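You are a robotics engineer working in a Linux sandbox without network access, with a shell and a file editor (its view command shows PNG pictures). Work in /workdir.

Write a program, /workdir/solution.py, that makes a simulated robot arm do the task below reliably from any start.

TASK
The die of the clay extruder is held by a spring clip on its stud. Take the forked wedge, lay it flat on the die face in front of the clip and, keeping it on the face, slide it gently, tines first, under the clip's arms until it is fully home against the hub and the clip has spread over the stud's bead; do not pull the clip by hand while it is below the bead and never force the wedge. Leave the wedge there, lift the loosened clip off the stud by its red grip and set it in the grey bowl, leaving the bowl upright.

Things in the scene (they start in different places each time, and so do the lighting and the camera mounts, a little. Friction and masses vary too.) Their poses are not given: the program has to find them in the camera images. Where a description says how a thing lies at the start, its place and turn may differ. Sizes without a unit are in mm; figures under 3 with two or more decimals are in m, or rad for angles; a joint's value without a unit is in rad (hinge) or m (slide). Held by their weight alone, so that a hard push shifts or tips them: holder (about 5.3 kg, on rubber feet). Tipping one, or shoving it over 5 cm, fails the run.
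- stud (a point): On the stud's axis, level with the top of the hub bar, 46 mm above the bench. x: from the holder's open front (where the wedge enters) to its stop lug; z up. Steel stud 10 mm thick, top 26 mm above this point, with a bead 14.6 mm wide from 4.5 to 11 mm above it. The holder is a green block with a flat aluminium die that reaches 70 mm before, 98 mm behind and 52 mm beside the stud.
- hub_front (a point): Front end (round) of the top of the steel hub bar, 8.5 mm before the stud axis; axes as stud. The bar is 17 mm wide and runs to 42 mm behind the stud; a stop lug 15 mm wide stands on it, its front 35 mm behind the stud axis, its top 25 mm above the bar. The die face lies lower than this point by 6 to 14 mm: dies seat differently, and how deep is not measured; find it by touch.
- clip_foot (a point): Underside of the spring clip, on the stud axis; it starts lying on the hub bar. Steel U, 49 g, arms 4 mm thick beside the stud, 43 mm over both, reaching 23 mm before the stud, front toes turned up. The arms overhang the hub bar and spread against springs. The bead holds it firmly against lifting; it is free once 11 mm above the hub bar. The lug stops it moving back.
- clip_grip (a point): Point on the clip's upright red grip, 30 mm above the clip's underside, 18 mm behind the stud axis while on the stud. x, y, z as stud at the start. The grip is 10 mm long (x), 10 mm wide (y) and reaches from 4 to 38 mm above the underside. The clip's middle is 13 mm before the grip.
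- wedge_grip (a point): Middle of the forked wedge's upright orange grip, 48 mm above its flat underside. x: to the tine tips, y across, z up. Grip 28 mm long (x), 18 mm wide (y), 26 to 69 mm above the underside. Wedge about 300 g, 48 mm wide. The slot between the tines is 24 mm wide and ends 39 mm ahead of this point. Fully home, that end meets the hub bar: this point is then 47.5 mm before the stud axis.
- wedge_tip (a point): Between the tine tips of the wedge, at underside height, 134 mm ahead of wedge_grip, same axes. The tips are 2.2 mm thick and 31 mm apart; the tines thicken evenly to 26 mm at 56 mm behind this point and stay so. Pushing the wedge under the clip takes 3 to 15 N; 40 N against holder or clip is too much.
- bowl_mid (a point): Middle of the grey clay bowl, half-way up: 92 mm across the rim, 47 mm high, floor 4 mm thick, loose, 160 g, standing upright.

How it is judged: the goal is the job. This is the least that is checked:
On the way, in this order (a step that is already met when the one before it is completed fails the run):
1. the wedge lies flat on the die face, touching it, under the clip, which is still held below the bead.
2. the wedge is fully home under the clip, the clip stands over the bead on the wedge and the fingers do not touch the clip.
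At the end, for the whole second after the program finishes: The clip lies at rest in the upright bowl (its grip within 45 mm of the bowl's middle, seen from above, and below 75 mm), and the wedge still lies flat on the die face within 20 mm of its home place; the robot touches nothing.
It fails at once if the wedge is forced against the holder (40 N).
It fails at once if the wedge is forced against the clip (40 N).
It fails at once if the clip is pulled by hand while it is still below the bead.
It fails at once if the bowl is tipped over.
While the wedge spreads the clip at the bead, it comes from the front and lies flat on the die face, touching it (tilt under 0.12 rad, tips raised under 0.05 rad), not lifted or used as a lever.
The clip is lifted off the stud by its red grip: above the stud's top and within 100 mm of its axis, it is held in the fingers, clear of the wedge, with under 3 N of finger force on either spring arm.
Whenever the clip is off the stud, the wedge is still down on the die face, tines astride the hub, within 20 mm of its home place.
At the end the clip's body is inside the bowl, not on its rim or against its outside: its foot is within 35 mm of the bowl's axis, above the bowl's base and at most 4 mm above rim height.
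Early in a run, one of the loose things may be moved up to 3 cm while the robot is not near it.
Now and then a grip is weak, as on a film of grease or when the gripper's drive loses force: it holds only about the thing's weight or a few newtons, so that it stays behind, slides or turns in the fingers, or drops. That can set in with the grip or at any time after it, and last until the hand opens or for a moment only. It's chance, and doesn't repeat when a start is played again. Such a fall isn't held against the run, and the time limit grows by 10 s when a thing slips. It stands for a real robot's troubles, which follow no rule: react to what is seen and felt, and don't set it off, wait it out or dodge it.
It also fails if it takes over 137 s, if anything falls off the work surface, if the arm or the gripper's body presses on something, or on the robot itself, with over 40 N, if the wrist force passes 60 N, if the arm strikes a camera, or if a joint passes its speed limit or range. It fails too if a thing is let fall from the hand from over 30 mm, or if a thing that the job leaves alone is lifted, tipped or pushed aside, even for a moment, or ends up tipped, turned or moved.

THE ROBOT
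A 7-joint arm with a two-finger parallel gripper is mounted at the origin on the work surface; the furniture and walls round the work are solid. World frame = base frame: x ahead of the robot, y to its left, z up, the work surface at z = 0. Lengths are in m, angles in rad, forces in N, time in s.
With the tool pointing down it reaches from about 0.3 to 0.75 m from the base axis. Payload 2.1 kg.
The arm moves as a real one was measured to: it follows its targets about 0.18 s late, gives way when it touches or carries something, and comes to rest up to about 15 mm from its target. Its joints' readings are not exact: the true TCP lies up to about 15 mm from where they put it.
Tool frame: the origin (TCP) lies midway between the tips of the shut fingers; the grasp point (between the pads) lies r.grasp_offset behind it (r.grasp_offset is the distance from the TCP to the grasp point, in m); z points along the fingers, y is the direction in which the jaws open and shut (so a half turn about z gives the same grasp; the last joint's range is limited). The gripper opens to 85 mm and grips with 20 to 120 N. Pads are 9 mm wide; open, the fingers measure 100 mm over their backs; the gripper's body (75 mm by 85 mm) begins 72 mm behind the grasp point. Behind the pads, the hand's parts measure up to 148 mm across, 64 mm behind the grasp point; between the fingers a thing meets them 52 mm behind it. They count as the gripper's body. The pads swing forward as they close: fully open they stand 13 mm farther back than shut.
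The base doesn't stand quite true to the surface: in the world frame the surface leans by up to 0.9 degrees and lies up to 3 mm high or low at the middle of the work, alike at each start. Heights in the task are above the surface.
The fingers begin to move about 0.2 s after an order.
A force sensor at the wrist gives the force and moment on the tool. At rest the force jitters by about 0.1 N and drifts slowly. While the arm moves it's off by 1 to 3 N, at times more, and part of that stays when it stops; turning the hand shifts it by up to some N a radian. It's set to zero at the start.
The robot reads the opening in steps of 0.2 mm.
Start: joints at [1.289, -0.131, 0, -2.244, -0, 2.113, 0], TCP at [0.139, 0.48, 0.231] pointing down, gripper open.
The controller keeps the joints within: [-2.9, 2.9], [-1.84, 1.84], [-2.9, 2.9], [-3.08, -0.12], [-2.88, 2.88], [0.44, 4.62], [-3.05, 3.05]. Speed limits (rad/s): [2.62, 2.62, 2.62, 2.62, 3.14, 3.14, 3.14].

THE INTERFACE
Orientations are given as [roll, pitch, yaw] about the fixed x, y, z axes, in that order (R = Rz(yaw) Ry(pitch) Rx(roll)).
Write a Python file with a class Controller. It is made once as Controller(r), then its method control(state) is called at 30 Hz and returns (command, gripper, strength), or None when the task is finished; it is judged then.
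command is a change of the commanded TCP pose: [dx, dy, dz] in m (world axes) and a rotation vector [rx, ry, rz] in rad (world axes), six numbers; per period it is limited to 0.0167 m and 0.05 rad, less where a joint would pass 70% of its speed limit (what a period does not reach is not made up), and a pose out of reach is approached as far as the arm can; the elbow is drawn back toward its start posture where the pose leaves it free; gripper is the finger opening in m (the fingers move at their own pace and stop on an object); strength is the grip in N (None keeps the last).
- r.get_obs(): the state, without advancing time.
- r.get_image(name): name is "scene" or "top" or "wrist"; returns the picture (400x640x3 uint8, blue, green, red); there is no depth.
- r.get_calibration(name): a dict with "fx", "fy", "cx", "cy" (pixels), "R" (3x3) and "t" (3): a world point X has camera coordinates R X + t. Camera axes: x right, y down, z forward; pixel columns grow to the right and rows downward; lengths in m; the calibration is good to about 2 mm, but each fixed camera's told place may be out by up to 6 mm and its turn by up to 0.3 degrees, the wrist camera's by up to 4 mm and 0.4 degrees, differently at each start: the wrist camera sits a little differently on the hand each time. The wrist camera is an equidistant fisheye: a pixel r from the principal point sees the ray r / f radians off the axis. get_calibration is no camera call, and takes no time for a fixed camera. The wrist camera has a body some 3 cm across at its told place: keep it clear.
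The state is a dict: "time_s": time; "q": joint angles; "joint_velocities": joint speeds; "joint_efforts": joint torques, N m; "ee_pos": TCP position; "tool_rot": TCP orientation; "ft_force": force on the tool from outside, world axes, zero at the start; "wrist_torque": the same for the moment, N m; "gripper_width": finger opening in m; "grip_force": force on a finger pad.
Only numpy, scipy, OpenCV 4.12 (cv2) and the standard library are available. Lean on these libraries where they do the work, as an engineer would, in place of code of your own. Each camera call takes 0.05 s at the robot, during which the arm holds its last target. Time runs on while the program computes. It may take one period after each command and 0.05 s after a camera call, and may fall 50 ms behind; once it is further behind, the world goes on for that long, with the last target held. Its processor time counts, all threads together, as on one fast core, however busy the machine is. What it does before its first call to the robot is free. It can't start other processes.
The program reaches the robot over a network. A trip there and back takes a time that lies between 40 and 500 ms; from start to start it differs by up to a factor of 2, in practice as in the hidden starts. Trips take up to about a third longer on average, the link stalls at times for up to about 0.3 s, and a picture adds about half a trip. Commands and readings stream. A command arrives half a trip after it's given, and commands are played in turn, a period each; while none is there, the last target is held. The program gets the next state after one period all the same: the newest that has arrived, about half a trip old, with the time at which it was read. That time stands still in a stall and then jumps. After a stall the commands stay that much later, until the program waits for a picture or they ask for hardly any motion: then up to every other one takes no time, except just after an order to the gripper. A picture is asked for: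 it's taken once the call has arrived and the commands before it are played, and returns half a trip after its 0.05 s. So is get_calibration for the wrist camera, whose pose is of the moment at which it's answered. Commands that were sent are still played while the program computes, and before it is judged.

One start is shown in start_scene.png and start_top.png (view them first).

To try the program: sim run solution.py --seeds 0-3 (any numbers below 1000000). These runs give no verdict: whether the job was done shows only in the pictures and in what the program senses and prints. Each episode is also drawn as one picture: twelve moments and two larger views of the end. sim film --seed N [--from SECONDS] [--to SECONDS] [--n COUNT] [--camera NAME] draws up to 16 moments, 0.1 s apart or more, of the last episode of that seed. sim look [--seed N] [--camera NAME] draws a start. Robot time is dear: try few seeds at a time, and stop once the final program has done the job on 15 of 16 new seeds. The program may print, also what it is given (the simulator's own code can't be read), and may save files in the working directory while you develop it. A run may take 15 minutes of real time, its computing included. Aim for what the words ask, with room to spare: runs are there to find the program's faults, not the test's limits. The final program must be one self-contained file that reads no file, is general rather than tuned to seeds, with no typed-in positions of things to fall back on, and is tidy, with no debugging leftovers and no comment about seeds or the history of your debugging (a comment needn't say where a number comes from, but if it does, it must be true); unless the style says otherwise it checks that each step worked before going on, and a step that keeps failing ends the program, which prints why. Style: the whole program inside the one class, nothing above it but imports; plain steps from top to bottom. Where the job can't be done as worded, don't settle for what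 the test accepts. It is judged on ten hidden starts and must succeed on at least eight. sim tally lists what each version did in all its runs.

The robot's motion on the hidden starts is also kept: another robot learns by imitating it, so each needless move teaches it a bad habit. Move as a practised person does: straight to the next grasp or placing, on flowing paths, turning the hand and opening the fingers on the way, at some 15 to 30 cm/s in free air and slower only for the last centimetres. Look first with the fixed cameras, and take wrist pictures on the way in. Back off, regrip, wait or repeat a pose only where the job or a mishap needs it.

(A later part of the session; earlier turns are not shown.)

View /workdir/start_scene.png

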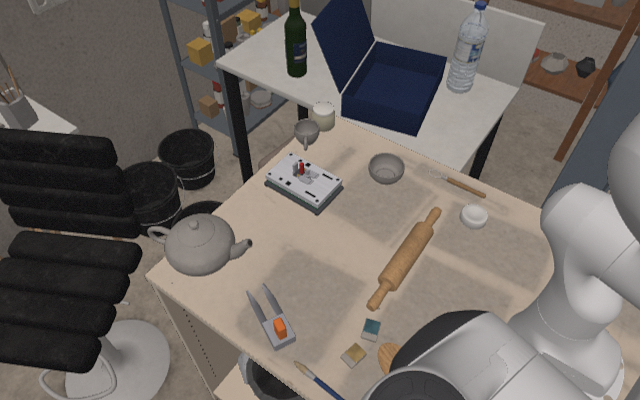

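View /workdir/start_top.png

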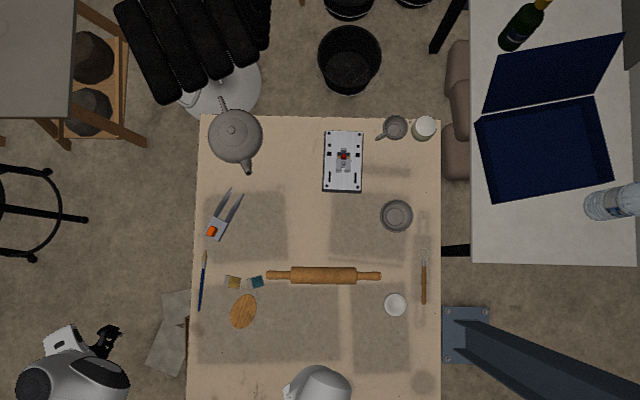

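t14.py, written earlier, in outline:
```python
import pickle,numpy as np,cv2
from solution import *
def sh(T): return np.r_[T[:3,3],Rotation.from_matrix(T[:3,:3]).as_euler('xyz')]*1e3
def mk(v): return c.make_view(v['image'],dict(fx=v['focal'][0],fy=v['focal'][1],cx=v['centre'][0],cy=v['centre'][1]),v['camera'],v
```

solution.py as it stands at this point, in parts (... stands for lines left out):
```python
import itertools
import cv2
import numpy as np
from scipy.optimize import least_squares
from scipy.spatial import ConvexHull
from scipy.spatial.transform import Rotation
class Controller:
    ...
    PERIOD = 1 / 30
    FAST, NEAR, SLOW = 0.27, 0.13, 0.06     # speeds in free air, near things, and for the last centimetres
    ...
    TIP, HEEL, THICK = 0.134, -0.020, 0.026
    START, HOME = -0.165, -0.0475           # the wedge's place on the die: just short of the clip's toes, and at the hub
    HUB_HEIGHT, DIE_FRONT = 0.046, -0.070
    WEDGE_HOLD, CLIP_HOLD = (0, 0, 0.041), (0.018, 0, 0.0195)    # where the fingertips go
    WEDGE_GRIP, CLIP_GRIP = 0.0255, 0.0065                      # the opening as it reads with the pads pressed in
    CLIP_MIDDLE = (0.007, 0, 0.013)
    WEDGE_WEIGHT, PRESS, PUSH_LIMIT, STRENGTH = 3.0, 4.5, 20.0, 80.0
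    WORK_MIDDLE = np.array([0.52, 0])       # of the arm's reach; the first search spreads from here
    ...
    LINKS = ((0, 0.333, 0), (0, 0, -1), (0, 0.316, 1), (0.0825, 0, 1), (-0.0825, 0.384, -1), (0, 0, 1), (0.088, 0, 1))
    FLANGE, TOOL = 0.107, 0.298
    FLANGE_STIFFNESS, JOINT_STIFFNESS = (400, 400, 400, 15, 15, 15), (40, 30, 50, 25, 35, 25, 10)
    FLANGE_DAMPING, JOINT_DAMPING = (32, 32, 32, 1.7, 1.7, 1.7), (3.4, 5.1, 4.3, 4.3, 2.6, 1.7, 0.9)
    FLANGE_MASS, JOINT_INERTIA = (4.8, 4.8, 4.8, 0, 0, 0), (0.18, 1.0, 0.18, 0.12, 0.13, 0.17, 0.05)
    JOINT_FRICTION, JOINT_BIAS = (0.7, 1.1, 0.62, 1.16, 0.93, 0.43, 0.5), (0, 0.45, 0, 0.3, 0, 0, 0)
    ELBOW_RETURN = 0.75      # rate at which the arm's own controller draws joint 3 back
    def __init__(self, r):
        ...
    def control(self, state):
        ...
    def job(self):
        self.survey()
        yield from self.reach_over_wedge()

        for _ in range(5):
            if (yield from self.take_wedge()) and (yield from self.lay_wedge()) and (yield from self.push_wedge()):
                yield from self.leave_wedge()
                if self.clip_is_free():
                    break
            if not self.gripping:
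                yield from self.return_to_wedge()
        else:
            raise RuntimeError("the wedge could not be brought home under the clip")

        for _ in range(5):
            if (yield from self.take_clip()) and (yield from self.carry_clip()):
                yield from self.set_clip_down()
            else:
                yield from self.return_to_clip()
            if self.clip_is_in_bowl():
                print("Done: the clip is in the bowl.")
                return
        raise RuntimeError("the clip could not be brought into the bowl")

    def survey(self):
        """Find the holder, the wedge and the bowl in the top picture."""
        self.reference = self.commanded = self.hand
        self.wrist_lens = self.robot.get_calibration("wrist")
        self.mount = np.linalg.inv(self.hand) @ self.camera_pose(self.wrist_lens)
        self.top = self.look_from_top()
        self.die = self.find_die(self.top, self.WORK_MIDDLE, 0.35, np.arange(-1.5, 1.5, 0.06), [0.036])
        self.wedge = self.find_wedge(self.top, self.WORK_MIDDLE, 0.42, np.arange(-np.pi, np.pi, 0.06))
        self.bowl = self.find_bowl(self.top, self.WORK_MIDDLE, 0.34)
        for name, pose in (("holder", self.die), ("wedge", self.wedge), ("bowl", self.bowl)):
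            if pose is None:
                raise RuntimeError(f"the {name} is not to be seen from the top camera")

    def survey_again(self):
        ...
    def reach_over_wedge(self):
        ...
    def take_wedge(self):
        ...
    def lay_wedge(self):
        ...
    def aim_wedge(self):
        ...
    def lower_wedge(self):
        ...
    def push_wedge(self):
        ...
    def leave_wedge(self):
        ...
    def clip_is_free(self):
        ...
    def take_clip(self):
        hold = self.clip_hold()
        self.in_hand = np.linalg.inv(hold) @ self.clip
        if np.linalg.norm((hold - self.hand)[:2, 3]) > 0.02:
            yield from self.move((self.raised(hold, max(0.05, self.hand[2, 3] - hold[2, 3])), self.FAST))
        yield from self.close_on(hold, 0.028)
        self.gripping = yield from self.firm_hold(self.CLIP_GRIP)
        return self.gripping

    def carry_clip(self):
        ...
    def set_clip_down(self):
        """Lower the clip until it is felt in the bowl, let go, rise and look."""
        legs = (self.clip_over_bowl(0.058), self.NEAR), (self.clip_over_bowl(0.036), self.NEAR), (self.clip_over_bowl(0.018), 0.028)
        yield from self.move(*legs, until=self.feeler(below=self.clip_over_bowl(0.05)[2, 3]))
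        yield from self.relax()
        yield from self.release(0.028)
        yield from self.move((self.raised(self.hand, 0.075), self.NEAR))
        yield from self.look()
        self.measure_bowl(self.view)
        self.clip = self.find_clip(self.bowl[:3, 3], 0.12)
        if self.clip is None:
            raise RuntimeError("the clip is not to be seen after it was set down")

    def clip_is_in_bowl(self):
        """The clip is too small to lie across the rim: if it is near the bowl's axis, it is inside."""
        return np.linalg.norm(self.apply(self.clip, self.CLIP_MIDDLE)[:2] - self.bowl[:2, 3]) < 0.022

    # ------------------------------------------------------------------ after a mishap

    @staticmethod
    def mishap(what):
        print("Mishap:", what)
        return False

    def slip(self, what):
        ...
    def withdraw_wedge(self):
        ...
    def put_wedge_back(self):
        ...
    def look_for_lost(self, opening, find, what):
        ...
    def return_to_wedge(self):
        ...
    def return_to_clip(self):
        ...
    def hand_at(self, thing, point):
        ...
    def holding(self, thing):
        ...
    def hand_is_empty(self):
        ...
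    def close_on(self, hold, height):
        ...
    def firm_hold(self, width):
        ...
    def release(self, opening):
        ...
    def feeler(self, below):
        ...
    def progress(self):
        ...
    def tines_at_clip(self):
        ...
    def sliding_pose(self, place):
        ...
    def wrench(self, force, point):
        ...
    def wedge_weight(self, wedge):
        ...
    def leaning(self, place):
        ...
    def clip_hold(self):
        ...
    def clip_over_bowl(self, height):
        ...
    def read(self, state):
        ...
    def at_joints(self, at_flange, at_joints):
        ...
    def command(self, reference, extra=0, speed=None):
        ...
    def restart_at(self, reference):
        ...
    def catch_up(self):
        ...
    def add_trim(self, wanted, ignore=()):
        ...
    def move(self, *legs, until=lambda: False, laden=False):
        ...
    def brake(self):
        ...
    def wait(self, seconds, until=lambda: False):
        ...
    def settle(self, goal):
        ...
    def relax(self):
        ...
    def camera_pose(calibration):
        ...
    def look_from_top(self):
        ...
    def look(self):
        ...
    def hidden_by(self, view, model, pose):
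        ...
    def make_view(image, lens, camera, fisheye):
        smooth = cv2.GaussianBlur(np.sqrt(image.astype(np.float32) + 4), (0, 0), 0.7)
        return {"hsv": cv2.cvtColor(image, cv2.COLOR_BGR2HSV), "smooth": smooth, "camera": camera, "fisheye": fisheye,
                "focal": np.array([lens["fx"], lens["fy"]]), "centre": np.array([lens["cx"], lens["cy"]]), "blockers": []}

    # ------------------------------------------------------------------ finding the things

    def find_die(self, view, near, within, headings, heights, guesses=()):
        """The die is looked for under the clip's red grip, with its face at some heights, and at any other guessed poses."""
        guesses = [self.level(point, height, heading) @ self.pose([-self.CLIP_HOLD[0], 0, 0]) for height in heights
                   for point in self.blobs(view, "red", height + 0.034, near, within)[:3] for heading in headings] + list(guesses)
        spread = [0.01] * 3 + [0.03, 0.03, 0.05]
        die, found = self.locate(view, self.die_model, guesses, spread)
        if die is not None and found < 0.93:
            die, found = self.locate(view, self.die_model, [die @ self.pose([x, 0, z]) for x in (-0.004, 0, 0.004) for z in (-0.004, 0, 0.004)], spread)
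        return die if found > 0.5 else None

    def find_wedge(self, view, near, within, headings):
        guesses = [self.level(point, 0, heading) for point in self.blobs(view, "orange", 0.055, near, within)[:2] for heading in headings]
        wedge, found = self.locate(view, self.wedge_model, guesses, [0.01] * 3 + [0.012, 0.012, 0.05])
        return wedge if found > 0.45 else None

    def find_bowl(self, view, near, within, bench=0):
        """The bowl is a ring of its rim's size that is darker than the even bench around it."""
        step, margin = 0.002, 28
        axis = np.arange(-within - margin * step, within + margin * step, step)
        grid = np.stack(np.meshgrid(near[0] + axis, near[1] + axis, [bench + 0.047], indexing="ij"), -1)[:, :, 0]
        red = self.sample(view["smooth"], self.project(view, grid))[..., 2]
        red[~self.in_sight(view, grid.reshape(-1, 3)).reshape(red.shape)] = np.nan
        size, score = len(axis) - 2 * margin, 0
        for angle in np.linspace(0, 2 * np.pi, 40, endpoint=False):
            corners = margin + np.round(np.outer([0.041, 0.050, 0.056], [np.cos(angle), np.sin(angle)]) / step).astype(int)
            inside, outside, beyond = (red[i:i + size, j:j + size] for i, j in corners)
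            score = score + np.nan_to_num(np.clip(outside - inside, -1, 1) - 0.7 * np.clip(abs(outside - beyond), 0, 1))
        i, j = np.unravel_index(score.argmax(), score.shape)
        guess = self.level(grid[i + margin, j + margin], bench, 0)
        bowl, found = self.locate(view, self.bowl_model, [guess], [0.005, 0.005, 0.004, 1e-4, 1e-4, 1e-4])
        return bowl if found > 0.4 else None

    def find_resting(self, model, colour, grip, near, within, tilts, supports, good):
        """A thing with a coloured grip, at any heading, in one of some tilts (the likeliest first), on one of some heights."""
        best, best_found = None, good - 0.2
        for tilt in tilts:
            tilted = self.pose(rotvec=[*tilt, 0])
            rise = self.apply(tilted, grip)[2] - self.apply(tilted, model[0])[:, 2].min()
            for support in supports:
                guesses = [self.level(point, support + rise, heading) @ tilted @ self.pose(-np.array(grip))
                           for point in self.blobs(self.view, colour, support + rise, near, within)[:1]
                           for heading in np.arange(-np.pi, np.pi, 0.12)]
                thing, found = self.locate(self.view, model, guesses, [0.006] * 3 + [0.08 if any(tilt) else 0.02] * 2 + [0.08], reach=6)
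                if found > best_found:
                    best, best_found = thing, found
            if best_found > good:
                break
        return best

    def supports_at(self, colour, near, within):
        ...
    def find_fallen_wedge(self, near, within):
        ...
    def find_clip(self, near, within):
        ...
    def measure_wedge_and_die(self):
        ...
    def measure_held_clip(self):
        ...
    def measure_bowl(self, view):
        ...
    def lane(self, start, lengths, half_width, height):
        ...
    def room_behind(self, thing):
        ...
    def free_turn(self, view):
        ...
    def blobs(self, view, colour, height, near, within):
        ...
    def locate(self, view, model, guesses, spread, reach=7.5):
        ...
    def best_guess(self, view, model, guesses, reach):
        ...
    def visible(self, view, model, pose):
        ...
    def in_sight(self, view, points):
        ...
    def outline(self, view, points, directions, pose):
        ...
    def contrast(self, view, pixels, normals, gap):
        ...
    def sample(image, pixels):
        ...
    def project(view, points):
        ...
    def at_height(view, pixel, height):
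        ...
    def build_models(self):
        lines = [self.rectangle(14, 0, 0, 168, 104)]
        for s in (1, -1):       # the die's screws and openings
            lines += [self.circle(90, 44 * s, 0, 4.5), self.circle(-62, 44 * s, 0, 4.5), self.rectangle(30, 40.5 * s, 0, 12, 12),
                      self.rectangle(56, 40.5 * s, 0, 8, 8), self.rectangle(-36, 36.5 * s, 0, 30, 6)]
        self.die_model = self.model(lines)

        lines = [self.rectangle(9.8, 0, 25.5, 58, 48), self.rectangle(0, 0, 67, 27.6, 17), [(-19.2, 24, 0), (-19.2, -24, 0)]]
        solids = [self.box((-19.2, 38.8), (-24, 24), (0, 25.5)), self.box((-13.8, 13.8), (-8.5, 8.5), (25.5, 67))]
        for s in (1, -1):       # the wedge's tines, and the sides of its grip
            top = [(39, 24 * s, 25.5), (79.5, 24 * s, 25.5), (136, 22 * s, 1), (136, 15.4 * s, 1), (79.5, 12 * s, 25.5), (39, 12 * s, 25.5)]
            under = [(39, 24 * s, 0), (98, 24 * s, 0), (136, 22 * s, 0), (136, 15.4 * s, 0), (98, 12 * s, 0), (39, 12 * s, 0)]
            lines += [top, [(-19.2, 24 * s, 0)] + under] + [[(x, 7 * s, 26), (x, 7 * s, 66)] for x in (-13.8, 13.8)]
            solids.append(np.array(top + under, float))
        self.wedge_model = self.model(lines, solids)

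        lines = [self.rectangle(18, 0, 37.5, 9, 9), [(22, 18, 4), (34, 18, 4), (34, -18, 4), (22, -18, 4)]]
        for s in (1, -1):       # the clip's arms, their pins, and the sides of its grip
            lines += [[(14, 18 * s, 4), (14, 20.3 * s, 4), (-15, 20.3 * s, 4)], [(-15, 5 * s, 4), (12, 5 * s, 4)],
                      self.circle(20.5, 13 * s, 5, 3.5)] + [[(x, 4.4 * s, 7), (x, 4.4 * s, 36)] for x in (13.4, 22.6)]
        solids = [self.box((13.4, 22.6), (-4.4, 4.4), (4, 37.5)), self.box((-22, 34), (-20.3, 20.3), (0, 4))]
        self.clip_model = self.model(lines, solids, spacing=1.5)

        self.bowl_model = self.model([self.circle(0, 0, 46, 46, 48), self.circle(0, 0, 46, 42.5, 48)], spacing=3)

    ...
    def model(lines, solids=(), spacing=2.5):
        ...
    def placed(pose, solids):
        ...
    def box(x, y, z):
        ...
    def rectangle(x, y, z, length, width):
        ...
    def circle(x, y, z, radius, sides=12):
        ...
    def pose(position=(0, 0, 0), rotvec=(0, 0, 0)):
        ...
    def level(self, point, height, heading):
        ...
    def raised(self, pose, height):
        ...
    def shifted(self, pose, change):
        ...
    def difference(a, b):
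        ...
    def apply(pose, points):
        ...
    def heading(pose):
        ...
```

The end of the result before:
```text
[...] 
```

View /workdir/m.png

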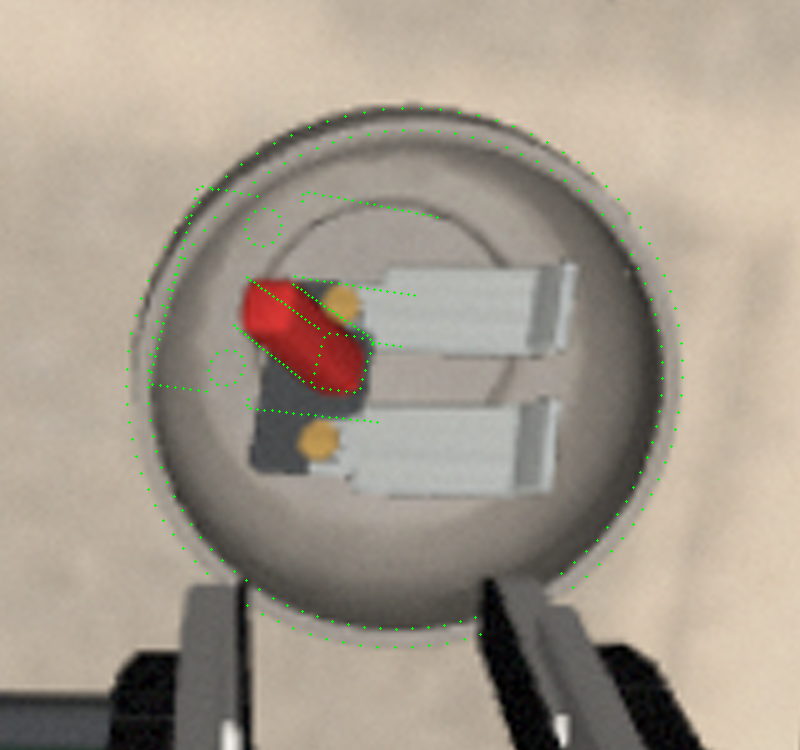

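```bash
cd /workdir && python3 - <<'E'
s=open('solution.py').read()
def rep(a,b,n=1):
    global s
    assert s.count(a)==n,a
    s=s.replace(a,b)
rep('''            if (yield from self.take_clip()) and (yield from self.carry_clip()):
                yield from self.set_clip_down()
            else:
                yield from self.return_to_clip()
            if self.clip_is_in_bowl():
''','''            if (yield from self.take_clip()) and (yield from self.carry_clip()):
                yield from self.set_clip_down()
            else:
                yield from self.return_to_clip()
            if self.clip_is_in_bowl():
''')
old=s[s.index("            if (yield from self.take_clip())"):s.index("    def survey(self)")]
rep(old,'''            if (yield from self.take_clip()) and (yield from self.carry_clip()) and (yield from self.set_clip_down()):
                break
            yield from self.return_to_clip()
            if self.clip_is_in_bowl():
                break
        else:
            raise RuntimeError("the clip could not be brought into the bowl")
        print("Done: the clip is in the bowl.")

''')
old=s[s.index("        self.clip = self.find_clip(self.bowl[:3, 3], 0.12)"):s.index("    # ------------------------------------------------------------------ after a mishap")]
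rep(old,'''        return self.clip_is_in_bowl() or self.slip("the clip is not seen in the bowl")

    def clip_is_in_bowl(self):
        """Whether the last picture shows the red grip well within the rim. The clip is too small to lie across it."""
        return bool(self.blobs(self.view, "red", self.bowl[2, 3] + 0.04, self.bowl[:3, 3], 0.036))

''')
open('solution.py','w').write(s)
E
python3 - <<'E'
from t14 import *
import glob
for f in sorted(glob.glob('d/r_*.pk')):
    L,V,F=pickle.load(open(f,'rb'));B=[x for x in F if x[1]=='bowl'];c.bowl=B[-1][2];c.view=mk(V[-1])
    print(f[4:-3],[round(np.linalg.norm((p-c.bowl[:3,3])[:2])*1e3) for p in c.blobs(c.view,'red',c.bowl[2,3]+.04,c.bowl[:3,3],.1)],end='  ')
E
python3 -m pyflakes solution.py; awk 'length>130{print FILENAME":"NR": "length}' solution.py
```

```text
479_-79 [13]  490_1 [12]  512_38 [12]  514_92 [12]  515_74 [19]  522_-57 [11]  531_-72 [19]  532_23 [11]  538_-14 [14]  544_7 [22]  547_-98 [13]  549_-90 [11]  551_-31 [12]  551_-62 [11]  559_10 [11]  560_12 [13]  567_64 [15]  569_54 [12]  572_54 [12]  581_-61 [13]  582_87 [12]  588_-20 [11]  588_65 [12]  592_-1 [12]  592_54 [12]  596_-30 [12]  597_30 [13]  604_80 [17]  605_-29 [14]  622_-44 [13]  solution.py:236: 131
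solution.py:277: 132
solution.py:311: 132
solution.py:325: 138
solution.py:347: 132
solution.py:562: 139
solution.py:585: 152
solution.py:589: 138
solution.py:620: 136
solution.py:644: 141
solution.py:827: 140
```

```bash
cd /workdir && awk 'length>125{print NR": "$0}' solution.py; sed -n 296,470p solution.py
```

```text
162:         legs = (self.raised(hand, 0.018), self.NEAR), (self.raised(hand, 0.006), self.SLOW), (self.raised(hand, -0.001), 0.03)
236:         wedge, found = self.locate(view, self.wedge_model, [die @ home @ self.pose([-x, 0, 0]) for x in np.arange(0, 0.02, 0.004)],
241:         self.clip, found = self.locate(self.view, self.clip_model, [die @ self.pose([0, 0, z]) for z in (self.depth, self.THICK)],
277:         legs = (self.clip_over_bowl(0.058), self.NEAR), (self.clip_over_bowl(0.036), self.NEAR), (self.clip_over_bowl(0.018), 0.028)
304:         if not (yield from self.move(*legs, until=lambda: self.force @ self.die[:3, 0] > 0.75 * self.PUSH_LIMIT, laden=True)):
311:         legs = (self.raised(self.hand, 0.04), self.NEAR), (self.raised(rest, 0.09), self.FAST), (self.raised(rest, 0.03), self.NEAR)
325:             yield from self.move((self.raised(self.reference, max(0, above[2, 3] - self.reference[2, 3])), self.NEAR), (above, self.FAST))
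347:             yield from self.move((self.raised(self.clip_hold(), max(0.05, self.bench + 0.125 - self.clip_hold()[2, 3])), self.FAST))
445:             np.c_[np.cross(axes, self.apply(frame, [0, 0, length]) - origins), axes].T for length in (self.FLANGE, self.TOOL))
555:             lines = [[(-4.5, s * (half + 6), 0), (-4.5, s * half, 0), (4.5, s * half, 0), (4.5, s * half, -30)] for s in (1, -1)]
562:         parts.append(np.r_[self.box((-12, 12), (-half - 32, half + 32), [-50]), self.box((-16, 16), (-half - 60, half + 60), (-85, -120))])
581:                    for point in self.blobs(view, "red", height + 0.034, near, within)[:3] for heading in headings] + list(guesses)
585:             die, found = self.locate(view, self.die_model, [die @ self.pose([x, 0, z]) for x in (-0.004, 0, 0.004) for z in (-0.004, 0, 0.004)], spread)
589:         guesses = [self.level(point, 0, heading) for point in self.blobs(view, "orange", 0.055, near, within)[:2] for heading in headings]
611:         """A thing with a coloured grip, at any heading, in one of some tilts (the likeliest first), on one of some heights."""
620:                 thing, found = self.locate(self.view, model, guesses, [0.006] * 3 + [0.08 if any(tilt) else 0.02] * 2 + [0.08], reach=6)
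638:         tilts = [(0, 0), (0, -0.15), (0, -0.3), (0, 0.15), (0, -0.45), (0, 0.3), (0.3, 0), (-0.3, 0), (0.3, -0.3), (-0.3, -0.3)]
644:         return self.find_resting(self.clip_model, "red", (0.018, 0, 0.026), near, within, tilts, self.supports_at("red", near, within), 0.75)
653:             wedge, found = max((wedge, found), self.locate(self.view, self.wedge_model, slid, spread), key=lambda fit: fit[1])
655:         headings, heights = self.heading(self.die) + np.arange(-0.12, 0.13, 0.03), self.bench + np.array([0.033, 0.039, 0.045])
661:             clip, _ = self.locate(view, self.clip_model, [die @ self.pose([0, 0, z]) for z in np.arange(0.005, 0.0151, 0.002)],
749:             change = change + least_squares(lambda x: np.r_[trust * misses(change + x), change + x], np.zeros(6), max_nfev=4).x
820:             lines += [self.circle(90, 44 * s, 0, 4.5), self.circle(-62, 44 * s, 0, 4.5), self.rectangle(30, 40.5 * s, 0, 12, 12),
827:             top = [(39, 24 * s, 25.5), (79.5, 24 * s, 25.5), (136, 22 * s, 1), (136, 15.4 * s, 1), (79.5, 12 * s, 25.5), (39, 12 * s, 25.5)]
828:             under = [(39, 24 * s, 0), (98, 24 * s, 0), (136, 22 * s, 0), (136, 15.4 * s, 0), (98, 12 * s, 0), (39, 12 * s, 0)]

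    def slip(self, what):
        self.gripping, self.last_seen = False, self.hand[:3, 3]
        return self.mishap(what)

    def withdraw_wedge(self):
        """Draw the tines right out, so that both can get under the clip's arms again."""
        legs = [(self.holding(self.sliding_pose(place)), 0.04) for place in np.linspace(self.progress(), self.START, 6)[1:]]
        if not (yield from self.move(*legs, until=lambda: self.force @ self.die[:3, 0] > 0.75 * self.PUSH_LIMIT, laden=True)):
            yield from self.relax()
            raise RuntimeError("the wedge is jammed under the clip")
        yield from self.wait(0.5)

    def put_wedge_back(self):
        rest = self.holding(self.wedge_rest)
        legs = (self.raised(self.hand, 0.04), self.NEAR), (self.raised(rest, 0.09), self.FAST), (self.raised(rest, 0.03), self.NEAR)
        yield from self.move(*legs, laden=True)
        yield from self.wait(0.5)
        yield from self.move((self.raised(rest, -0.015), 0.03), until=self.feeler(below=rest[2, 3] + 0.03), laden=True)
        yield from self.relax()

    def look_for_lost(self, opening, find, what):
        """Open the hand, move over the place where a thing was last held, and look for it from there or from higher up."""
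        self.load = np.zeros(6)
        yield from self.brake()
        if not self.hand_is_empty():
            yield from self.release(max(0.015 + self.state["gripper_width"], 0.028))
        for height in (0.135, 0.24):
            above = self.hand_at(self.level(self.last_seen, self.bench + height, self.heading(self.die)), (0, 0, 0))
            yield from self.move((self.raised(self.reference, max(0, above[2, 3] - self.reference[2, 3])), self.NEAR), (above, self.FAST))
            self.opening = opening
            yield from self.look()
            thing = find(self.last_seen, 2 * height)
            if thing is not None:
                return thing
        raise RuntimeError(f"the {what} was lost and is not to be seen lying in a way that it can be taken")

    def return_to_wedge(self):
        self.wedge = yield from self.look_for_lost(0.055, self.find_fallen_wedge, "wedge")
        above = self.hand_at(self.wedge, self.WEDGE_HOLD) @ self.pose([0, 0, -0.07])
        if np.linalg.norm(self.difference(above, self.hand) * [1, 1, 0, 0.2, 0.2, 0.05]) > 0.04:
            yield from self.move((above, self.FAST))
            yield from self.look()
            self.wedge, _ = self.locate(self.view, self.wedge_model, [self.wedge], [0.01] * 3 + [0.05] * 3, reach=12)

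    def return_to_clip(self):
        self.clip = yield from self.look_for_lost(0.028, self.find_clip, "clip")
        on_stud = self.apply(np.linalg.inv(self.die), self.clip[:3, 3])
        if np.linalg.norm(on_stud[:2]) < 0.01 and on_stud[2] < self.depth + 0.006:
            raise RuntimeError("the clip is back below the bead, and must not be pulled")
        if not self.clip_is_in_bowl() and np.linalg.norm((self.clip_hold() - self.hand)[:2, 3]) > 0.02:
            yield from self.move((self.raised(self.clip_hold(), max(0.05, self.bench + 0.125 - self.clip_hold()[2, 3])), self.FAST))
            yield from self.look()
            self.clip, _ = self.locate(self.view, self.clip_model, [self.clip], [0.004] * 3 + [0.05] * 3, reach=9)

    # ------------------------------------------------------------------ holding things

    def hand_at(self, thing, point):
        """The hand pointing down at a point of a thing, with its jaws along the thing's x axis."""
        return thing @ self.pose(point, [np.pi / np.sqrt(2), np.pi / np.sqrt(2), 0])

    def holding(self, thing):
        """Where the hand is when the thing that it holds has this pose."""
        return thing @ np.linalg.inv(self.in_hand)

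    def hand_is_empty(self):
        return self.state["gripper_width"] < 0.003

    def close_on(self, hold, height):
        """Come down on a grip from a height along its axis, and order the fingers shut."""
        yield from self.move((hold @ self.pose([0, 0, -height]), self.NEAR), (hold, self.SLOW))
        if np.linalg.norm(self.apply(np.linalg.inv(hold), self.hand[:3, 3])[:2]) > 0.003:
            yield from self.settle(hold)
        self.opening = 0
        yield from self.wait(0.1)

    def firm_hold(self, width):
        """Wait for the fingers to close, and tell whether they hold a thing of this width."""
        firm = lambda: self.state["grip_force"] > 0.5 * self.STRENGTH
        yield from self.wait(1.8, until=lambda: firm() or self.hand_is_empty())
        return firm() and abs(self.state["gripper_width"] - width) < 0.003 or self.slip("the fingers got no firm hold")

    def release(self, opening):
        self.opening, self.gripping = opening, False
        yield from self.wait(0.33)

    def feeler(self, below):
        """A test for whether the held thing has come down on something, once the hand is below a height."""
        hanging = self.force[2]
        return lambda: self.force[2] > hanging + 2.5 and self.hand[2, 3] < below

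    def progress(self):
        """The place of the held wedge along the die."""
        return self.apply(np.linalg.inv(self.die) @ self.hand, self.in_hand[:3, 3])[0]

    def tines_at_clip(self):
        wedge = np.linalg.inv(self.die) @ self.hand @ self.in_hand
        tips = self.apply(wedge, [self.TIP, 0, 0])
        return tips[0] > -0.04 and abs(tips[1]) < 0.012 and abs(tips[2]) < 0.015 and abs(self.heading(wedge)) < 0.25

    def sliding_pose(self, place):
        """The wedge on the die at a place along it. It lies flat, unless its heel has to clear something behind."""
        overlap = -(place + self.HEEL) - self.room
        rise = np.interp(overlap, [-0.005, 0.008, 0.02], [0.032, 0.046, 0.051]) - (self.HUB_HEIGHT - self.depth)
        pitch = max(0.005, rise / (self.TIP - self.HEEL - max(0, overlap - 0.02)))
        return self.die @ self.pose([place + self.TIP, 0, 0], [0, pitch, 0]) @ self.pose([-self.TIP, 0, 0])

    def wrench(self, force, point):
        return np.r_[force, np.cross(point - self.reference[:3, 3], force)]

    def wedge_weight(self, wedge):
        return self.wrench([0, 0, -self.WEDGE_WEIGHT], self.apply(wedge, [0.03, 0, 0.015]))

    def leaning(self, place):
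        """The load on the hand while it presses the wedge on the die: under the tips only, if the heel is raised."""
        wedge = self.sliding_pose(place)
        raised = np.interp((wedge[:3, 2] @ self.die[:3, 0]), [0.01, 0.03], [0, 1])
        rear = max(self.DIE_FRONT - place, self.HEEL)
        support = self.apply(wedge, [self.TIP - (1 - raised) * (self.TIP - rear) / 2, 0, 0])
        return self.wedge_weight(wedge) + self.wrench(self.PRESS * self.die[:3, 2], support)

    def clip_hold(self):
        """The hand on the clip's red grip: along the grip if the clip stands, across it if the clip has fallen over."""
        if self.clip[2, 2] > 0.7:
            hold = self.hand_at(self.clip, self.CLIP_HOLD)
        else:
            point, grip = self.apply(self.clip, [self.CLIP_HOLD[0], 0, 0.03]), self.clip[:3, 2]
            hold = self.hand_at(self.level(point, point[2] - 0.004, np.arctan2(grip[0], -grip[1])), (0, 0, 0))
        last_joint = np.angle(np.exp(1j * (np.arctan2(hold[1, 3], hold[0, 3]) - self.heading(hold))))
        return hold if -2.85 < last_joint < 0.3 else hold @ self.pose(rotvec=[0, 0, np.pi])

    def clip_over_bowl(self, height):
        """The hand with the clip's middle over the bowl's, and the clip's lowest point at a height above the bench."""
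        hand = self.hand_at(self.level((0, 0), 0, self.turn), (0, 0, 0))
        clip = hand @ self.in_hand
        lowest = self.apply(clip, self.clip_model[0])[:, 2].min() - 0.004
        return self.pose(self.bowl[:3, 3] + np.r_[-self.apply(clip, self.CLIP_MIDDLE)[:2], height - lowest]) @ hand

    # ------------------------------------------------------------------ moving the arm

    def read(self, state):
        self.state, self.force = state, state["ft_force"]
        self.hand = self.pose(state["ee_pos"], Rotation.from_euler("xyz", state["tool_rot"]).as_rotvec())
        frame, origins, axes = np.eye(4), [], []
        for (a, d, twist), angle in zip(self.LINKS, state["q"]):
            frame = frame @ self.pose([a, 0, 0], [twist * np.pi / 2, 0, 0]) @ self.pose([0, 0, d], [0, 0, angle])
            origins.append(frame[:3, 3])
            axes.append(frame[:3, 2])
        self.flange_jacobian, self.jacobian = (
            np.c_[np.cross(axes, self.apply(frame, [0, 0, length]) - origins), axes].T for length in (self.FLANGE, self.TOOL))
        self.give = self.jacobian @ np.linalg.inv(self.at_joints(self.FLANGE_STIFFNESS, self.JOINT_STIFFNESS))

    def at_joints(self, at_flange, at_joints):
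        return self.flange_jacobian.T @ np.diag(at_flange) @ self.flange_jacobian + np.diag(at_joints)

    def command(self, reference, extra=0, speed=None):
        """One period's order: the reference pose, plus what the arm's spring needs against friction, lag and load."""
        if speed is None:
            speed = self.difference(reference, self.reference) / self.PERIOD
        inverse = np.linalg.pinv(self.jacobian)
        rates = inverse @ speed - (np.eye(7) - inverse @ self.jacobian)[2] * self.ELBOW_RETURN * self.state["q"][2]
        torques = (self.JOINT_FRICTION * np.tanh(rates / 0.006) - self.JOINT_BIAS - self.jacobian.T @ self.load
                   + self.at_joints(self.FLANGE_DAMPING, self.JOINT_DAMPING) @ rates
                   + self.at_joints(self.FLANGE_MASS, self.JOINT_INERTIA) @ inverse @ (speed - self.speed) / self.PERIOD)
        self.reference, self.speed = reference, speed
        self.offset = self.offset + 0.5 * (self.give @ torques + self.trim + extra - self.offset)
        step = self.difference(self.shifted(reference, self.offset), self.commanded)
        step /= max(1, np.linalg.norm(step[:3]) / 0.014, np.linalg.norm(step[3:]) / 0.045)
        self.commanded = self.shifted(self.commanded, step)
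        return step, self.opening, self.STRENGTH

    def restart_at(self, reference):
        """Take a new reference pose without a jump in the orders."""
        self.reference, self.speed = reference, np.zeros(6)
        self.offset = self.difference(self.commanded, reference)
```

```bash
cd /workdir && python3 - <<'E'
s=open('solution.py').read()
def rep(a,b,n=1):
    global s
    assert s.count(a)==n,a
    s=s.replace(a,b)
rep("legs = (self.raised(hand, 0.018), self.NEAR), (self.raised(hand, 0.006), self.SLOW), (self.raised(hand, -0.001), 0.03)",
    "legs = [(self.raised(hand, z), speed) for z, speed in ((0.018, self.NEAR), (0.006, self.SLOW), (-0.001, 0.03))]")
rep('''        wedge, found = self.locate(view, self.wedge_model, [die @ home @ self.pose([-x, 0, 0]) for x in np.arange(0, 0.02, 0.004)],
                                   [0.004, 0.003, 1e-4, 1e-3, 1e-3, 0.04], reach=3)
''','''        guesses = [die @ home @ self.pose([-x, 0, 0]) for x in np.arange(0, 0.02, 0.004)]
        wedge, found = self.locate(view, self.wedge_model, guesses, [0.004, 0.003, 1e-4, 1e-3, 1e-3, 0.04], reach=3)
''')
rep('''        self.clip, found = self.locate(self.view, self.clip_model, [die @ self.pose([0, 0, z]) for z in (self.depth, self.THICK)],
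                                       [0.002, 0.001, 0.001, 0.01, 0.02, 0.05], reach=1.5)
''','''        guesses, spread = [die @ self.pose([0, 0, self.depth]), die @ on_wedge], [0.002, 0.001, 0.001, 0.01, 0.02, 0.05]
        self.clip, found = self.locate(self.view, self.clip_model, guesses, spread, reach=1.5)
''')
rep('''        legs = (self.clip_over_bowl(0.058), self.NEAR), (self.clip_over_bowl(0.036), self.NEAR), (self.clip_over_bowl(0.018), 0.028)
        yield from self.move(*legs, until=self.feeler(below=self.clip_over_bowl(0.05)[2, 3]))
''','''        legs = [(self.clip_over_bowl(z), speed) for z, speed in ((0.058, self.NEAR), (0.036, self.NEAR), (0.018, 0.028))]
        touching = self.feeler(below=self.clip_over_bowl(0.05)[2, 3])
        yield from self.move(*legs, until=lambda: touching() or self.hand_is_empty())
''')
rep('''        if not (yield from self.move(*legs, until=lambda: self.force @ self.die[:3, 0] > 0.75 * self.PUSH_LIMIT, laden=True)):
''','''        held_back = lambda: self.force @ self.die[:3, 0] > 0.75 * self.PUSH_LIMIT
        if not (yield from self.move(*legs, until=held_back, laden=True)):
''')
rep('''        legs = (self.raised(self.hand, 0.04), self.NEAR), (self.raised(rest, 0.09), self.FAST), (self.raised(rest, 0.03), self.NEAR)
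        yield from self.move(*legs, laden=True)
''','''        clear, above, near = self.raised(self.hand, 0.04), self.raised(rest, 0.09), self.raised(rest, 0.03)
        yield from self.move((clear, self.NEAR), (above, self.FAST), (near, self.NEAR), laden=True)
''')
rep("until=self.feeler(below=rest[2, 3] + 0.03)","until=self.feeler(below=near[2, 3])")
rep('''            yield from self.move((self.raised(self.reference, max(0, above[2, 3] - self.reference[2, 3])), self.NEAR), (above, self.FAST))
''','''            clear = self.raised(self.reference, max(0, above[2, 3] - self.reference[2, 3]))
            yield from self.move((clear, self.NEAR), (above, self.FAST))
''')
rep('''        if not self.clip_is_in_bowl() and np.linalg.norm((self.clip_hold() - self.hand)[:2, 3]) > 0.02:
            yield from self.move((self.raised(self.clip_hold(), max(0.05, self.bench + 0.125 - self.clip_hold()[2, 3])), self.FAST))
''','''        hold = self.clip_hold()
        if not self.clip_is_in_bowl() and np.linalg.norm((hold - self.hand)[:2, 3]) > 0.02:
            yield from self.move((self.raised(hold, max(0.05, self.bench + 0.125 - hold[2, 3])), self.FAST))
''')
rep('''        self.flange_jacobian, self.jacobian = (
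            np.c_[np.cross(axes, self.apply(frame, [0, 0, length]) - origins), axes].T for length in (self.FLANGE, self.TOOL))
''','''        ends = self.apply(frame, [[0, 0, self.FLANGE], [0, 0, self.TOOL]])
        self.flange_jacobian, self.jacobian = (np.c_[np.cross(axes, end - origins), axes].T for end in ends)
''')
rep('''            lines = [[(-4.5, s * (half + 6), 0), (-4.5, s * half, 0), (4.5, s * half, 0), (4.5, s * half, -30)] for s in (1, -1)]
''','''            pad = np.array([(-4.5, half + 6, 0), (-4.5, half, 0), (4.5, half, 0), (4.5, half, -30)])
            lines = [pad, pad * [1, -1, 1]]
''')
rep('''        parts.append(np.r_[self.box((-12, 12), (-half - 32, half + 32), [-50]), self.box((-16, 16), (-half - 60, half + 60), (-85, -120))])
''','''        parts.append(np.r_[self.box((-12, 12), (-half - 32, half + 32), [-50]),
                           self.box((-16, 16), (-half - 60, half + 60), (-85, -120))])
''')
old=s[s.index("    def find_die("):s.index("    def find_bowl(")]
rep(old,'''    def find_die(self, view, near, within, headings, heights, guesses=()):
        """The die is looked for under the clip's red grip, with its face at some heights, and at any poses guessed."""
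        guesses, spread = list(guesses), [0.01] * 3 + [0.03, 0.03, 0.05]
        for height in heights:
            for grip in self.blobs(view, "red", height + 0.034, near, within)[:3]:
                guesses += [self.level(grip, height, heading) @ self.pose([-self.CLIP_HOLD[0], 0, 0]) for heading in headings]
        die, found = self.locate(view, self.die_model, guesses, spread)
        if die is not None and found < 0.93:
            guesses = [die @ self.pose([x, 0, z]) for x, z in itertools.product((-0.004, 0, 0.004), repeat=2)]
            die, found = self.locate(view, self.die_model, guesses, spread)
        return die if found > 0.5 else None

    def find_wedge(self, view, near, within, headings):
        grips = self.blobs(view, "orange", 0.055, near, within)[:2]
        guesses = [self.level(grip, 0, heading) for grip in grips for heading in headings]
        wedge, found = self.locate(view, self.wedge_model, guesses, [0.01] * 3 + [0.012, 0.012, 0.05])
        return wedge if found > 0.45 else None

''')
rep('"""A thing with a coloured grip, at any heading, in one of some tilts (the likeliest first), on one of some heights."""','"""A thing with a coloured grip, at any heading, in one of some tilts (likeliest first), on one of some heights."""')
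rep('''                thing, found = self.locate(self.view, model, guesses, [0.006] * 3 + [0.08 if any(tilt) else 0.02] * 2 + [0.08], reach=6)
''','''                thing, found = self.locate(self.view, model, guesses, spread, reach=6)
''')
rep('''            tilted = self.pose(rotvec=[*tilt, 0])
''','''            tilted, spread = self.pose(rotvec=[*tilt, 0]), [0.006] * 3 + [0.08 if any(tilt) else 0.02] * 2 + [0.08]
''')
rep('''        tilts = [(0, 0), (0, -0.15), (0, -0.3), (0, 0.15), (0, -0.45), (0, 0.3), (0.3, 0), (-0.3, 0), (0.3, -0.3), (-0.3, -0.3)]
''','''        tilts = [(0, pitch) for pitch in (0, -0.15, -0.3, 0.15, -0.45, 0.3)] + [(0.3, 0), (-0.3, 0), (0.3, -0.3), (-0.3, -0.3)]
'''.replace(" + [(0.3, 0)","\n        tilts += [(0.3, 0)"))
rep('''        return self.find_resting(self.clip_model, "red", (0.018, 0, 0.026), near, within, tilts, self.supports_at("red", near, within), 0.75)
''','''        supports = self.supports_at("red", near, within)
        return self.find_resting(self.clip_model, "red", (0.018, 0, 0.026), near, within, tilts, supports, 0.75)
''')
rep('''            wedge, found = max((wedge, found), self.locate(self.view, self.wedge_model, slid, spread), key=lambda fit: fit[1])
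''','''            fits = (wedge, found), self.locate(self.view, self.wedge_model, slid, spread)
            wedge, found = max(fits, key=lambda fit: fit[1])
''')
rep('''        headings, heights = self.heading(self.die) + np.arange(-0.12, 0.13, 0.03), self.bench + np.array([0.033, 0.039, 0.045])
''','''        headings = self.heading(self.die) + np.arange(-0.12, 0.13, 0.03)
        heights = self.bench + np.array([0.033, 0.039, 0.045])
''')
rep('''            clip, _ = self.locate(view, self.clip_model, [die @ self.pose([0, 0, z]) for z in np.arange(0.005, 0.0151, 0.002)],
                                  [0.0005, 0.0005, 0.004, 1e-4, 1e-4, 0.02], reach=0)
''','''            guesses = [die @ self.pose([0, 0, z]) for z in np.arange(0.005, 0.0151, 0.002)]
            clip, _ = self.locate(view, self.clip_model, guesses, [0.0005, 0.0005, 0.004, 1e-4, 1e-4, 0.02], reach=0)
''')
rep('''            change = change + least_squares(lambda x: np.r_[trust * misses(change + x), change + x], np.zeros(6), max_nfev=4).x
''','''            residuals = lambda x: np.r_[trust * misses(change + x), change + x]
            change = change + least_squares(residuals, np.zeros(6), max_nfev=4).x
''')
rep('''self.circle(-62, 44 * s, 0, 4.5), self.rectangle(30, 40.5 * s, 0, 12, 12),
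                      self.rectangle(56, 40.5 * s, 0, 8, 8), self.rectangle(-36, 36.5 * s, 0, 30, 6)]''','''self.circle(-62, 44 * s, 0, 4.5)]
            lines += [self.rectangle(30, 40.5 * s, 0, 12, 12), self.rectangle(56, 40.5 * s, 0, 8, 8),
                      self.rectangle(-36, 36.5 * s, 0, 30, 6)]''')
old=s[s.index("        for s in (1, -1):       # the wedge's tines"):s.index("        self.wedge_model =")]
rep(old,'''        top = np.array([(39, 24, 25.5), (79.5, 24, 25.5), (136, 22, 1), (136, 15.4, 1), (79.5, 12, 25.5), (39, 12, 25.5)])
        under = np.array([(-19.2, 24, 0), (39, 24, 0), (98, 24, 0), (136, 22, 0), (136, 15.4, 0), (98, 12, 0), (39, 12, 0)])
        for s in (1, -1):       # the wedge's tines, and the sides of its grip
            lines += [top * [1, s, 1], under * [1, s, 1]] + [[(x, 7 * s, 26), (x, 7 * s, 66)] for x in (-13.8, 13.8)]
            solids.append(np.r_[top, under[1:]] * [1, s, 1])
''')
open('solution.py','w').write(s)
E
python3 -m pyflakes solution.py; awk 'length>126{print NR": "$0}' solution.py; python3 - <<'E'
import numpy as np,solution,s_old
a,b=solution.Controller(None),s_old.Controller(None)
for n in('die','wedge','clip','bowl'):
    x,y=getattr(a,n+'_model'),getattr(b,n+'_model');print(n,np.allclose(x[0],y[0]),np.allclose(x[1],y[1]),all(np.allclose(p,q) for p,q in zip(x[2],y[2])))
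import re;s=open('solution.py').read()
print([n for n in re.findall(r'def (\w+)',s)+re.findall(r'\b[A-Z_]{3,}\b',s) if len(re.findall(r'\b'+n+r'\b',s))<2])
E
sed -n 470,720p solution.py
```

```text
die True True True
wedge True True True
clip True True True
bowl True True True
['__init__', 'control', 'MORPH_OPEN', 'INTER_LINEAR', 'BORDER_REPLICATE']

    def restart_at(self, reference):
        """Take a new reference pose without a jump in the orders."""
        self.reference, self.speed = reference, np.zeros(6)
        self.offset = self.difference(self.commanded, reference)

    def catch_up(self):
        """Orders that were cut short at a joint's limit show as a gap between their sum and the free, resting hand."""
        gap = self.difference(self.hand, self.commanded) - self.give @ self.jacobian.T @ self.load
        free = self.load[2] <= 0 and np.linalg.norm(self.force - self.load[:3]) < 2.5
        if free and np.any(abs(gap) > np.repeat([0.009, 0.025], 3)):
            self.commanded, self.trim = self.shifted(self.commanded, gap), np.zeros(6)
            return True
        return False

    def add_trim(self, wanted, ignore=()):
        """Slowly take out what is left of the arm's error, except along some directions."""
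        error = self.difference(wanted, self.hand)
        for direction in ignore:
            error[:3] -= direction * (direction @ error[:3])
        limit = np.repeat([0.006, 0.03], 3)
        self.trim = np.clip(self.trim + 1.1 * self.PERIOD * error, -limit, limit)

    def move(self, *legs, until=lambda: False, laden=False):
        """Flow through (pose, speed) legs with rounded corners. Returns False if `until` ended the move early."""
        start = self.reference
        corners = np.array([np.zeros(6)] + [self.difference(pose, start) for pose, _ in legs])
        lengths = np.linalg.norm(np.diff(corners, axis=0) * np.repeat([1, 0.25], 3), axis=1)
        times = np.r_[0, np.cumsum(lengths / [speed for _, speed in legs] + 1e-6)]
        window = np.hanning(17)[1:-1]
        ticks = np.arange(1 - len(window), times[-1] / self.PERIOD + len(window)) * self.PERIOD
        path = np.transpose([np.convolve(np.interp(ticks, times, c), window / window.sum(), "valid") for c in corners.T])
        for change in path[1:]:
            if until():
                return False
            if laden:
                self.load = self.wedge_weight(self.reference @ self.in_hand)
            yield self.command(self.shifted(start, change))
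        return True

    def brake(self):
        for speed in np.linspace(self.speed, 0 * self.speed, 8)[1:]:
            yield self.command(self.shifted(self.reference, speed * self.PERIOD))

    def wait(self, seconds, until=lambda: False):
        for _ in range(round(seconds / self.PERIOD)):
            if until():
                return
            yield self.command(self.reference)

    def settle(self, goal):
        """Wait for the readings to arrive at the goal, and make up for it if they stop short."""
        for _ in range(3):
            error = lambda: np.linalg.norm(self.difference(goal, self.hand) * [1, 1, 0.6, 0.06, 0.06, 0.06])
            yield from self.wait(0.7, until=lambda: error() < 0.0025)
            if error() < 0.003:
                return
            if not self.catch_up():
                self.trim = self.trim + 0.5 * self.difference(goal, self.hand)
            self.restart_at(self.hand)
            yield from self.move((goal, self.SLOW))

    def relax(self):
        """Take the load off the arm's spring, so that the hand stays put when the fingers open."""
        self.restart_at(self.hand)
        offset, self.load, self.trim = self.offset, np.zeros(6), np.zeros(6)
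        for share in np.linspace(1, 0, 7):
            yield self.command(self.reference, extra=share * offset)

    # ------------------------------------------------------------------ taking pictures

    @staticmethod
    def camera_pose(calibration):
        return np.linalg.inv(np.r_[np.c_[calibration["R"], calibration["t"]], [[0, 0, 0, 1]]])

    def look_from_top(self):
        lens = self.robot.get_calibration("top")
        return self.make_view(self.robot.get_image("top"), lens, self.camera_pose(lens), False)

    def look(self):
        """A wrist picture with the hand at rest. The first one also corrects the camera's mount by the fingertips."""
        yield from self.wait(0.1)
        image = self.robot.get_image("wrist")
        self.read(self.robot.get_obs())
        self.catch_up()
        self.restart_at(self.hand)
        half = 500 * self.state["gripper_width"] + 0.45       # in mm; the gap looks a little wider than it reads
        tips = self.pose([0, 0, np.sqrt(57 ** 2 - (half - 6) ** 2) / 1000 - 0.0567])     # the pads swing back as they open
        if not self.mount_checked:
            pad = np.array([(-4.5, half + 6, 0), (-4.5, half, 0), (4.5, half, 0), (4.5, half, -30)])
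            lines = [pad, pad * [1, -1, 1]]
            view = self.make_view(image, self.wrist_lens, self.mount, True)
            seen, found = self.locate(view, self.model(lines, spacing=1), [tips], [0.003] * 3 + [1e-5] * 3)
            if found > 0.7:
                self.mount, self.mount_checked = tips @ np.linalg.inv(seen) @ self.mount, True
        parts = [self.box((-5, 5), (s * half, s * (half + 9)), (-45, 0)) for s in (1, -1)]
        parts += [self.box((-7, 7), (s * (half + 4), s * (half + 18)), (-50, -28)) for s in (1, -1)]
        parts.append(np.r_[self.box((-12, 12), (-half - 32, half + 32), [-50]),
                           self.box((-16, 16), (-half - 60, half + 60), (-85, -120))])
        view = self.make_view(image, self.wrist_lens, self.hand @ self.mount, True)
        self.view = self.hidden_by(view, self.model([], parts), self.hand @ tips)

    def hidden_by(self, view, model, pose):
        """The same view, with what lies behind a thing left out."""
        return {**view, "blockers": view["blockers"] + self.placed(pose, model[2])}

    @staticmethod
    def make_view(image, lens, camera, fisheye):
        smooth = cv2.GaussianBlur(np.sqrt(image.astype(np.float32) + 4), (0, 0), 0.7)
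        return {"hsv": cv2.cvtColor(image, cv2.COLOR_BGR2HSV), "smooth": smooth, "camera": camera, "fisheye": fisheye,
                "focal": np.array([lens["fx"], lens["fy"]]), "centre": np.array([lens["cx"], lens["cy"]]), "blockers": []}

    # ------------------------------------------------------------------ finding the things

    def find_die(self, view, near, within, headings, heights, guesses=()):
        """The die is looked for under the clip's red grip, with its face at some heights, and at any poses guessed."""
        guesses, spread = list(guesses), [0.01] * 3 + [0.03, 0.03, 0.05]
        for height in heights:
            for grip in self.blobs(view, "red", height + 0.034, near, within)[:3]:
                guesses += [self.level(grip, height, heading) @ self.pose([-self.CLIP_HOLD[0], 0, 0]) for heading in headings]
        die, found = self.locate(view, self.die_model, guesses, spread)
        if die is not None and found < 0.93:
            guesses = [die @ self.pose([x, 0, z]) for x, z in itertools.product((-0.004, 0, 0.004), repeat=2)]
            die, found = self.locate(view, self.die_model, guesses, spread)
        return die if found > 0.5 else None

    def find_wedge(self, view, near, within, headings):
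        grips = self.blobs(view, "orange", 0.055, near, within)[:2]
        guesses = [self.level(grip, 0, heading) for grip in grips for heading in headings]
        wedge, found = self.locate(view, self.wedge_model, guesses, [0.01] * 3 + [0.012, 0.012, 0.05])
        return wedge if found > 0.45 else None

    def find_bowl(self, view, near, within, bench=0):
        """The bowl is a ring of its rim's size that is darker than the even bench around it."""
        step, margin = 0.002, 28
        axis = np.arange(-within - margin * step, within + margin * step, step)
        grid = np.stack(np.meshgrid(near[0] + axis, near[1] + axis, [bench + 0.047], indexing="ij"), -1)[:, :, 0]
        red = self.sample(view["smooth"], self.project(view, grid))[..., 2]
        red[~self.in_sight(view, grid.reshape(-1, 3)).reshape(red.shape)] = np.nan
        size, score = len(axis) - 2 * margin, 0
        for angle in np.linspace(0, 2 * np.pi, 40, endpoint=False):
            corners = margin + np.round(np.outer([0.041, 0.050, 0.056], [np.cos(angle), np.sin(angle)]) / step).astype(int)
            inside, outside, beyond = (red[i:i + size, j:j + size] for i, j in corners)
            score = score + np.nan_to_num(np.clip(outside - inside, -1, 1) - 0.7 * np.clip(abs(outside - beyond), 0, 1))
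        i, j = np.unravel_index(score.argmax(), score.shape)
        guess = self.level(grid[i + margin, j + margin], bench, 0)
        bowl, found = self.locate(view, self.bowl_model, [guess], [0.005, 0.005, 0.004, 1e-4, 1e-4, 1e-4])
        return bowl if found > 0.4 else None

    def find_resting(self, model, colour, grip, near, within, tilts, supports, good):
        """A thing with a coloured grip, at any heading, in one of some tilts (likeliest first), on one of some heights."""
        best, best_found = None, good - 0.2
        for tilt in tilts:
            tilted, spread = self.pose(rotvec=[*tilt, 0]), [0.006] * 3 + [0.08 if any(tilt) else 0.02] * 2 + [0.08]
            rise = self.apply(tilted, grip)[2] - self.apply(tilted, model[0])[:, 2].min()
            for support in supports:
                guesses = [self.level(point, support + rise, heading) @ tilted @ self.pose(-np.array(grip))
                           for point in self.blobs(self.view, colour, support + rise, near, within)[:1]
                           for heading in np.arange(-np.pi, np.pi, 0.12)]
                thing, found = self.locate(self.view, model, guesses, spread, reach=6)
                if found > best_found:
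                    best, best_found = thing, found
            if best_found > good:
                break
        return best

    def supports_at(self, colour, near, within):
        """The heights on which a thing with a coloured grip may rest: the bench, or what is under its grip."""
        heights = [self.bench]
        for point in self.blobs(self.view, colour, self.bench + 0.06, near, within)[:1]:
            if np.all(abs(self.apply(np.linalg.inv(self.die), point)[:2] - [0.014, 0]) < [0.12, 0.075]):
                heights += [self.die[2, 3], self.die[2, 3] + self.THICK]
            if np.linalg.norm(point[:2] - self.bowl[:2, 3]) < 0.05:
                heights = [self.bench + 0.025] + heights
        return heights

    def find_fallen_wedge(self, near, within):
        tilts = [(0, pitch) for pitch in (0, -0.15, -0.3, 0.15, -0.45, 0.3)]
        tilts += [(0.3, 0), (-0.3, 0), (0.3, -0.3), (-0.3, -0.3)]
        supports = self.supports_at("orange", near, within)[:2]
        return self.find_resting(self.wedge_model, "orange", (0, 0, 0.055), near, within, tilts, supports, 0.72)

    def find_clip(self, near, within):
        tilts = [(0, 0), (0, 0.4), (0, -0.4), (0.4, 0), (-0.4, 0), (1.95, 0), (-1.95, 0), (0, 1.85)]
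        supports = self.supports_at("red", near, within)
        return self.find_resting(self.clip_model, "red", (0.018, 0, 0.026), near, within, tilts, supports, 0.75)

    def measure_wedge_and_die(self):
        """Where the die is, how deep it seats below the hub, and whether the wedge still sits well in the fingers."""
        held, hold, spread = self.hand @ self.in_hand, self.pose(self.WEDGE_HOLD), [0.001, 0.003, 0.003, 0.02, 0.01, 0.02]
        wedge, found = self.locate(self.view, self.wedge_model, [held], spread)
        if found < 0.7:
            slid = [held @ hold @ self.pose([0, 0, -drop], [roll, 0, 0]) @ np.linalg.inv(hold)
                    for roll in np.arange(-0.3, 0.31, 0.06) for drop in np.arange(-0.006, 0.025, 0.005)]
            fits = (wedge, found), self.locate(self.view, self.wedge_model, slid, spread)
            wedge, found = max(fits, key=lambda fit: fit[1])
        view = self.hidden_by(self.view, self.wedge_model, wedge)
        headings = self.heading(self.die) + np.arange(-0.12, 0.13, 0.03)
        heights = self.bench + np.array([0.033, 0.039, 0.045])
        die = self.find_die(view, self.die[:3, 3], 0.09, headings, heights, [self.die])
        if die is None:
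            raise RuntimeError("the die is not to be seen from the holder's front")
        self.die = die
        if self.depth is None:
            guesses = [die @ self.pose([0, 0, z]) for z in np.arange(0.005, 0.0151, 0.002)]
            clip, _ = self.locate(view, self.clip_model, guesses, [0.0005, 0.0005, 0.004, 1e-4, 1e-4, 0.02], reach=0)
            self.depth = np.clip(self.apply(np.linalg.inv(die), clip[:3, 3])[2], 0.006, 0.014)
        if found < 0.5:
            return False
        self.in_hand = np.linalg.inv(self.hand) @ wedge
        off_hold = self.difference(self.holding(np.eye(4)), self.hand_at(np.eye(4), self.WEDGE_HOLD))
        return np.all(abs(off_hold[1:4]) < [0.009, 0.016, 0.3])

    def measure_held_clip(self):
        """Follow the clip if it has slid down in the fingers."""
        guesses = [self.raised(self.hand @ self.in_hand, -drop) for drop in np.arange(0, 0.017, 0.002)]
        clip, found = self.locate(self.view, self.clip_model, guesses, [0.001, 0.002, 0.003, 0.05, 0.02, 0.02], reach=3)
        if found > 0.7:
            self.in_hand = np.linalg.inv(self.hand) @ clip

    def measure_bowl(self, view):
        bowl = self.find_bowl(view, self.bowl[:3, 3], 0.055, self.bench)
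        if bowl is not None:
            self.bowl, self.bowl_from_die = bowl, bowl[:3, 3] - self.die[:3, 3]
        return bowl is not None

    def lane(self, start, lengths, half_width, height):
        """Points of a level strip along a pose's x axis, and their pixels in a top picture."""
        along, across = np.meshgrid(lengths, np.linspace(-half_width, half_width, 19), indexing="ij")
        points = self.apply(start, np.stack([along, across, 0 * along], -1))
        points[..., 2] = height
        return points, self.project(self.top, points)

    def room_behind(self, thing):
        """How far behind a thing's origin a lane as wide as the wedge is free of wooden tools and the bowl."""
        back = np.arange(0.025, 0.25, 0.001)
        points, pixels = self.lane(thing, -back, 0.027, 0.025)
        hue, saturation, value = np.moveaxis(self.sample(self.top["hsv"], pixels), 2, 0)
        wood = ((hue > 10) & (hue < 23) & (saturation > 115) & (value > 50)).astype(np.uint8)
        blocked = cv2.morphologyEx(wood, cv2.MORPH_OPEN, np.ones((15, 3))) > 0
        blocked |= np.linalg.norm(points[..., :2] - self.bowl[:2, 3], axis=-1) < 0.046
        return back[blocked.any(1)].min(initial=0.25)

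    def free_turn(self, view):
        """A heading for the clip in the bowl at which a top picture shows nothing beside the fingers' linkage."""
        headings = self.heading(self.die) + np.array([0, 0.4, -0.4, 0.8, -0.8, -1.2])
        clutter = []
        for heading in headings:
            _, pixels = self.lane(self.level(self.bowl[:3, 3], 0, heading), np.arange(0.06, 0.09, 0.003), 0.027, 0.07)
            red = self.sample(view["smooth"], pixels)[..., 2]
            clutter.append(max(np.ptp(red), 2.5))
```

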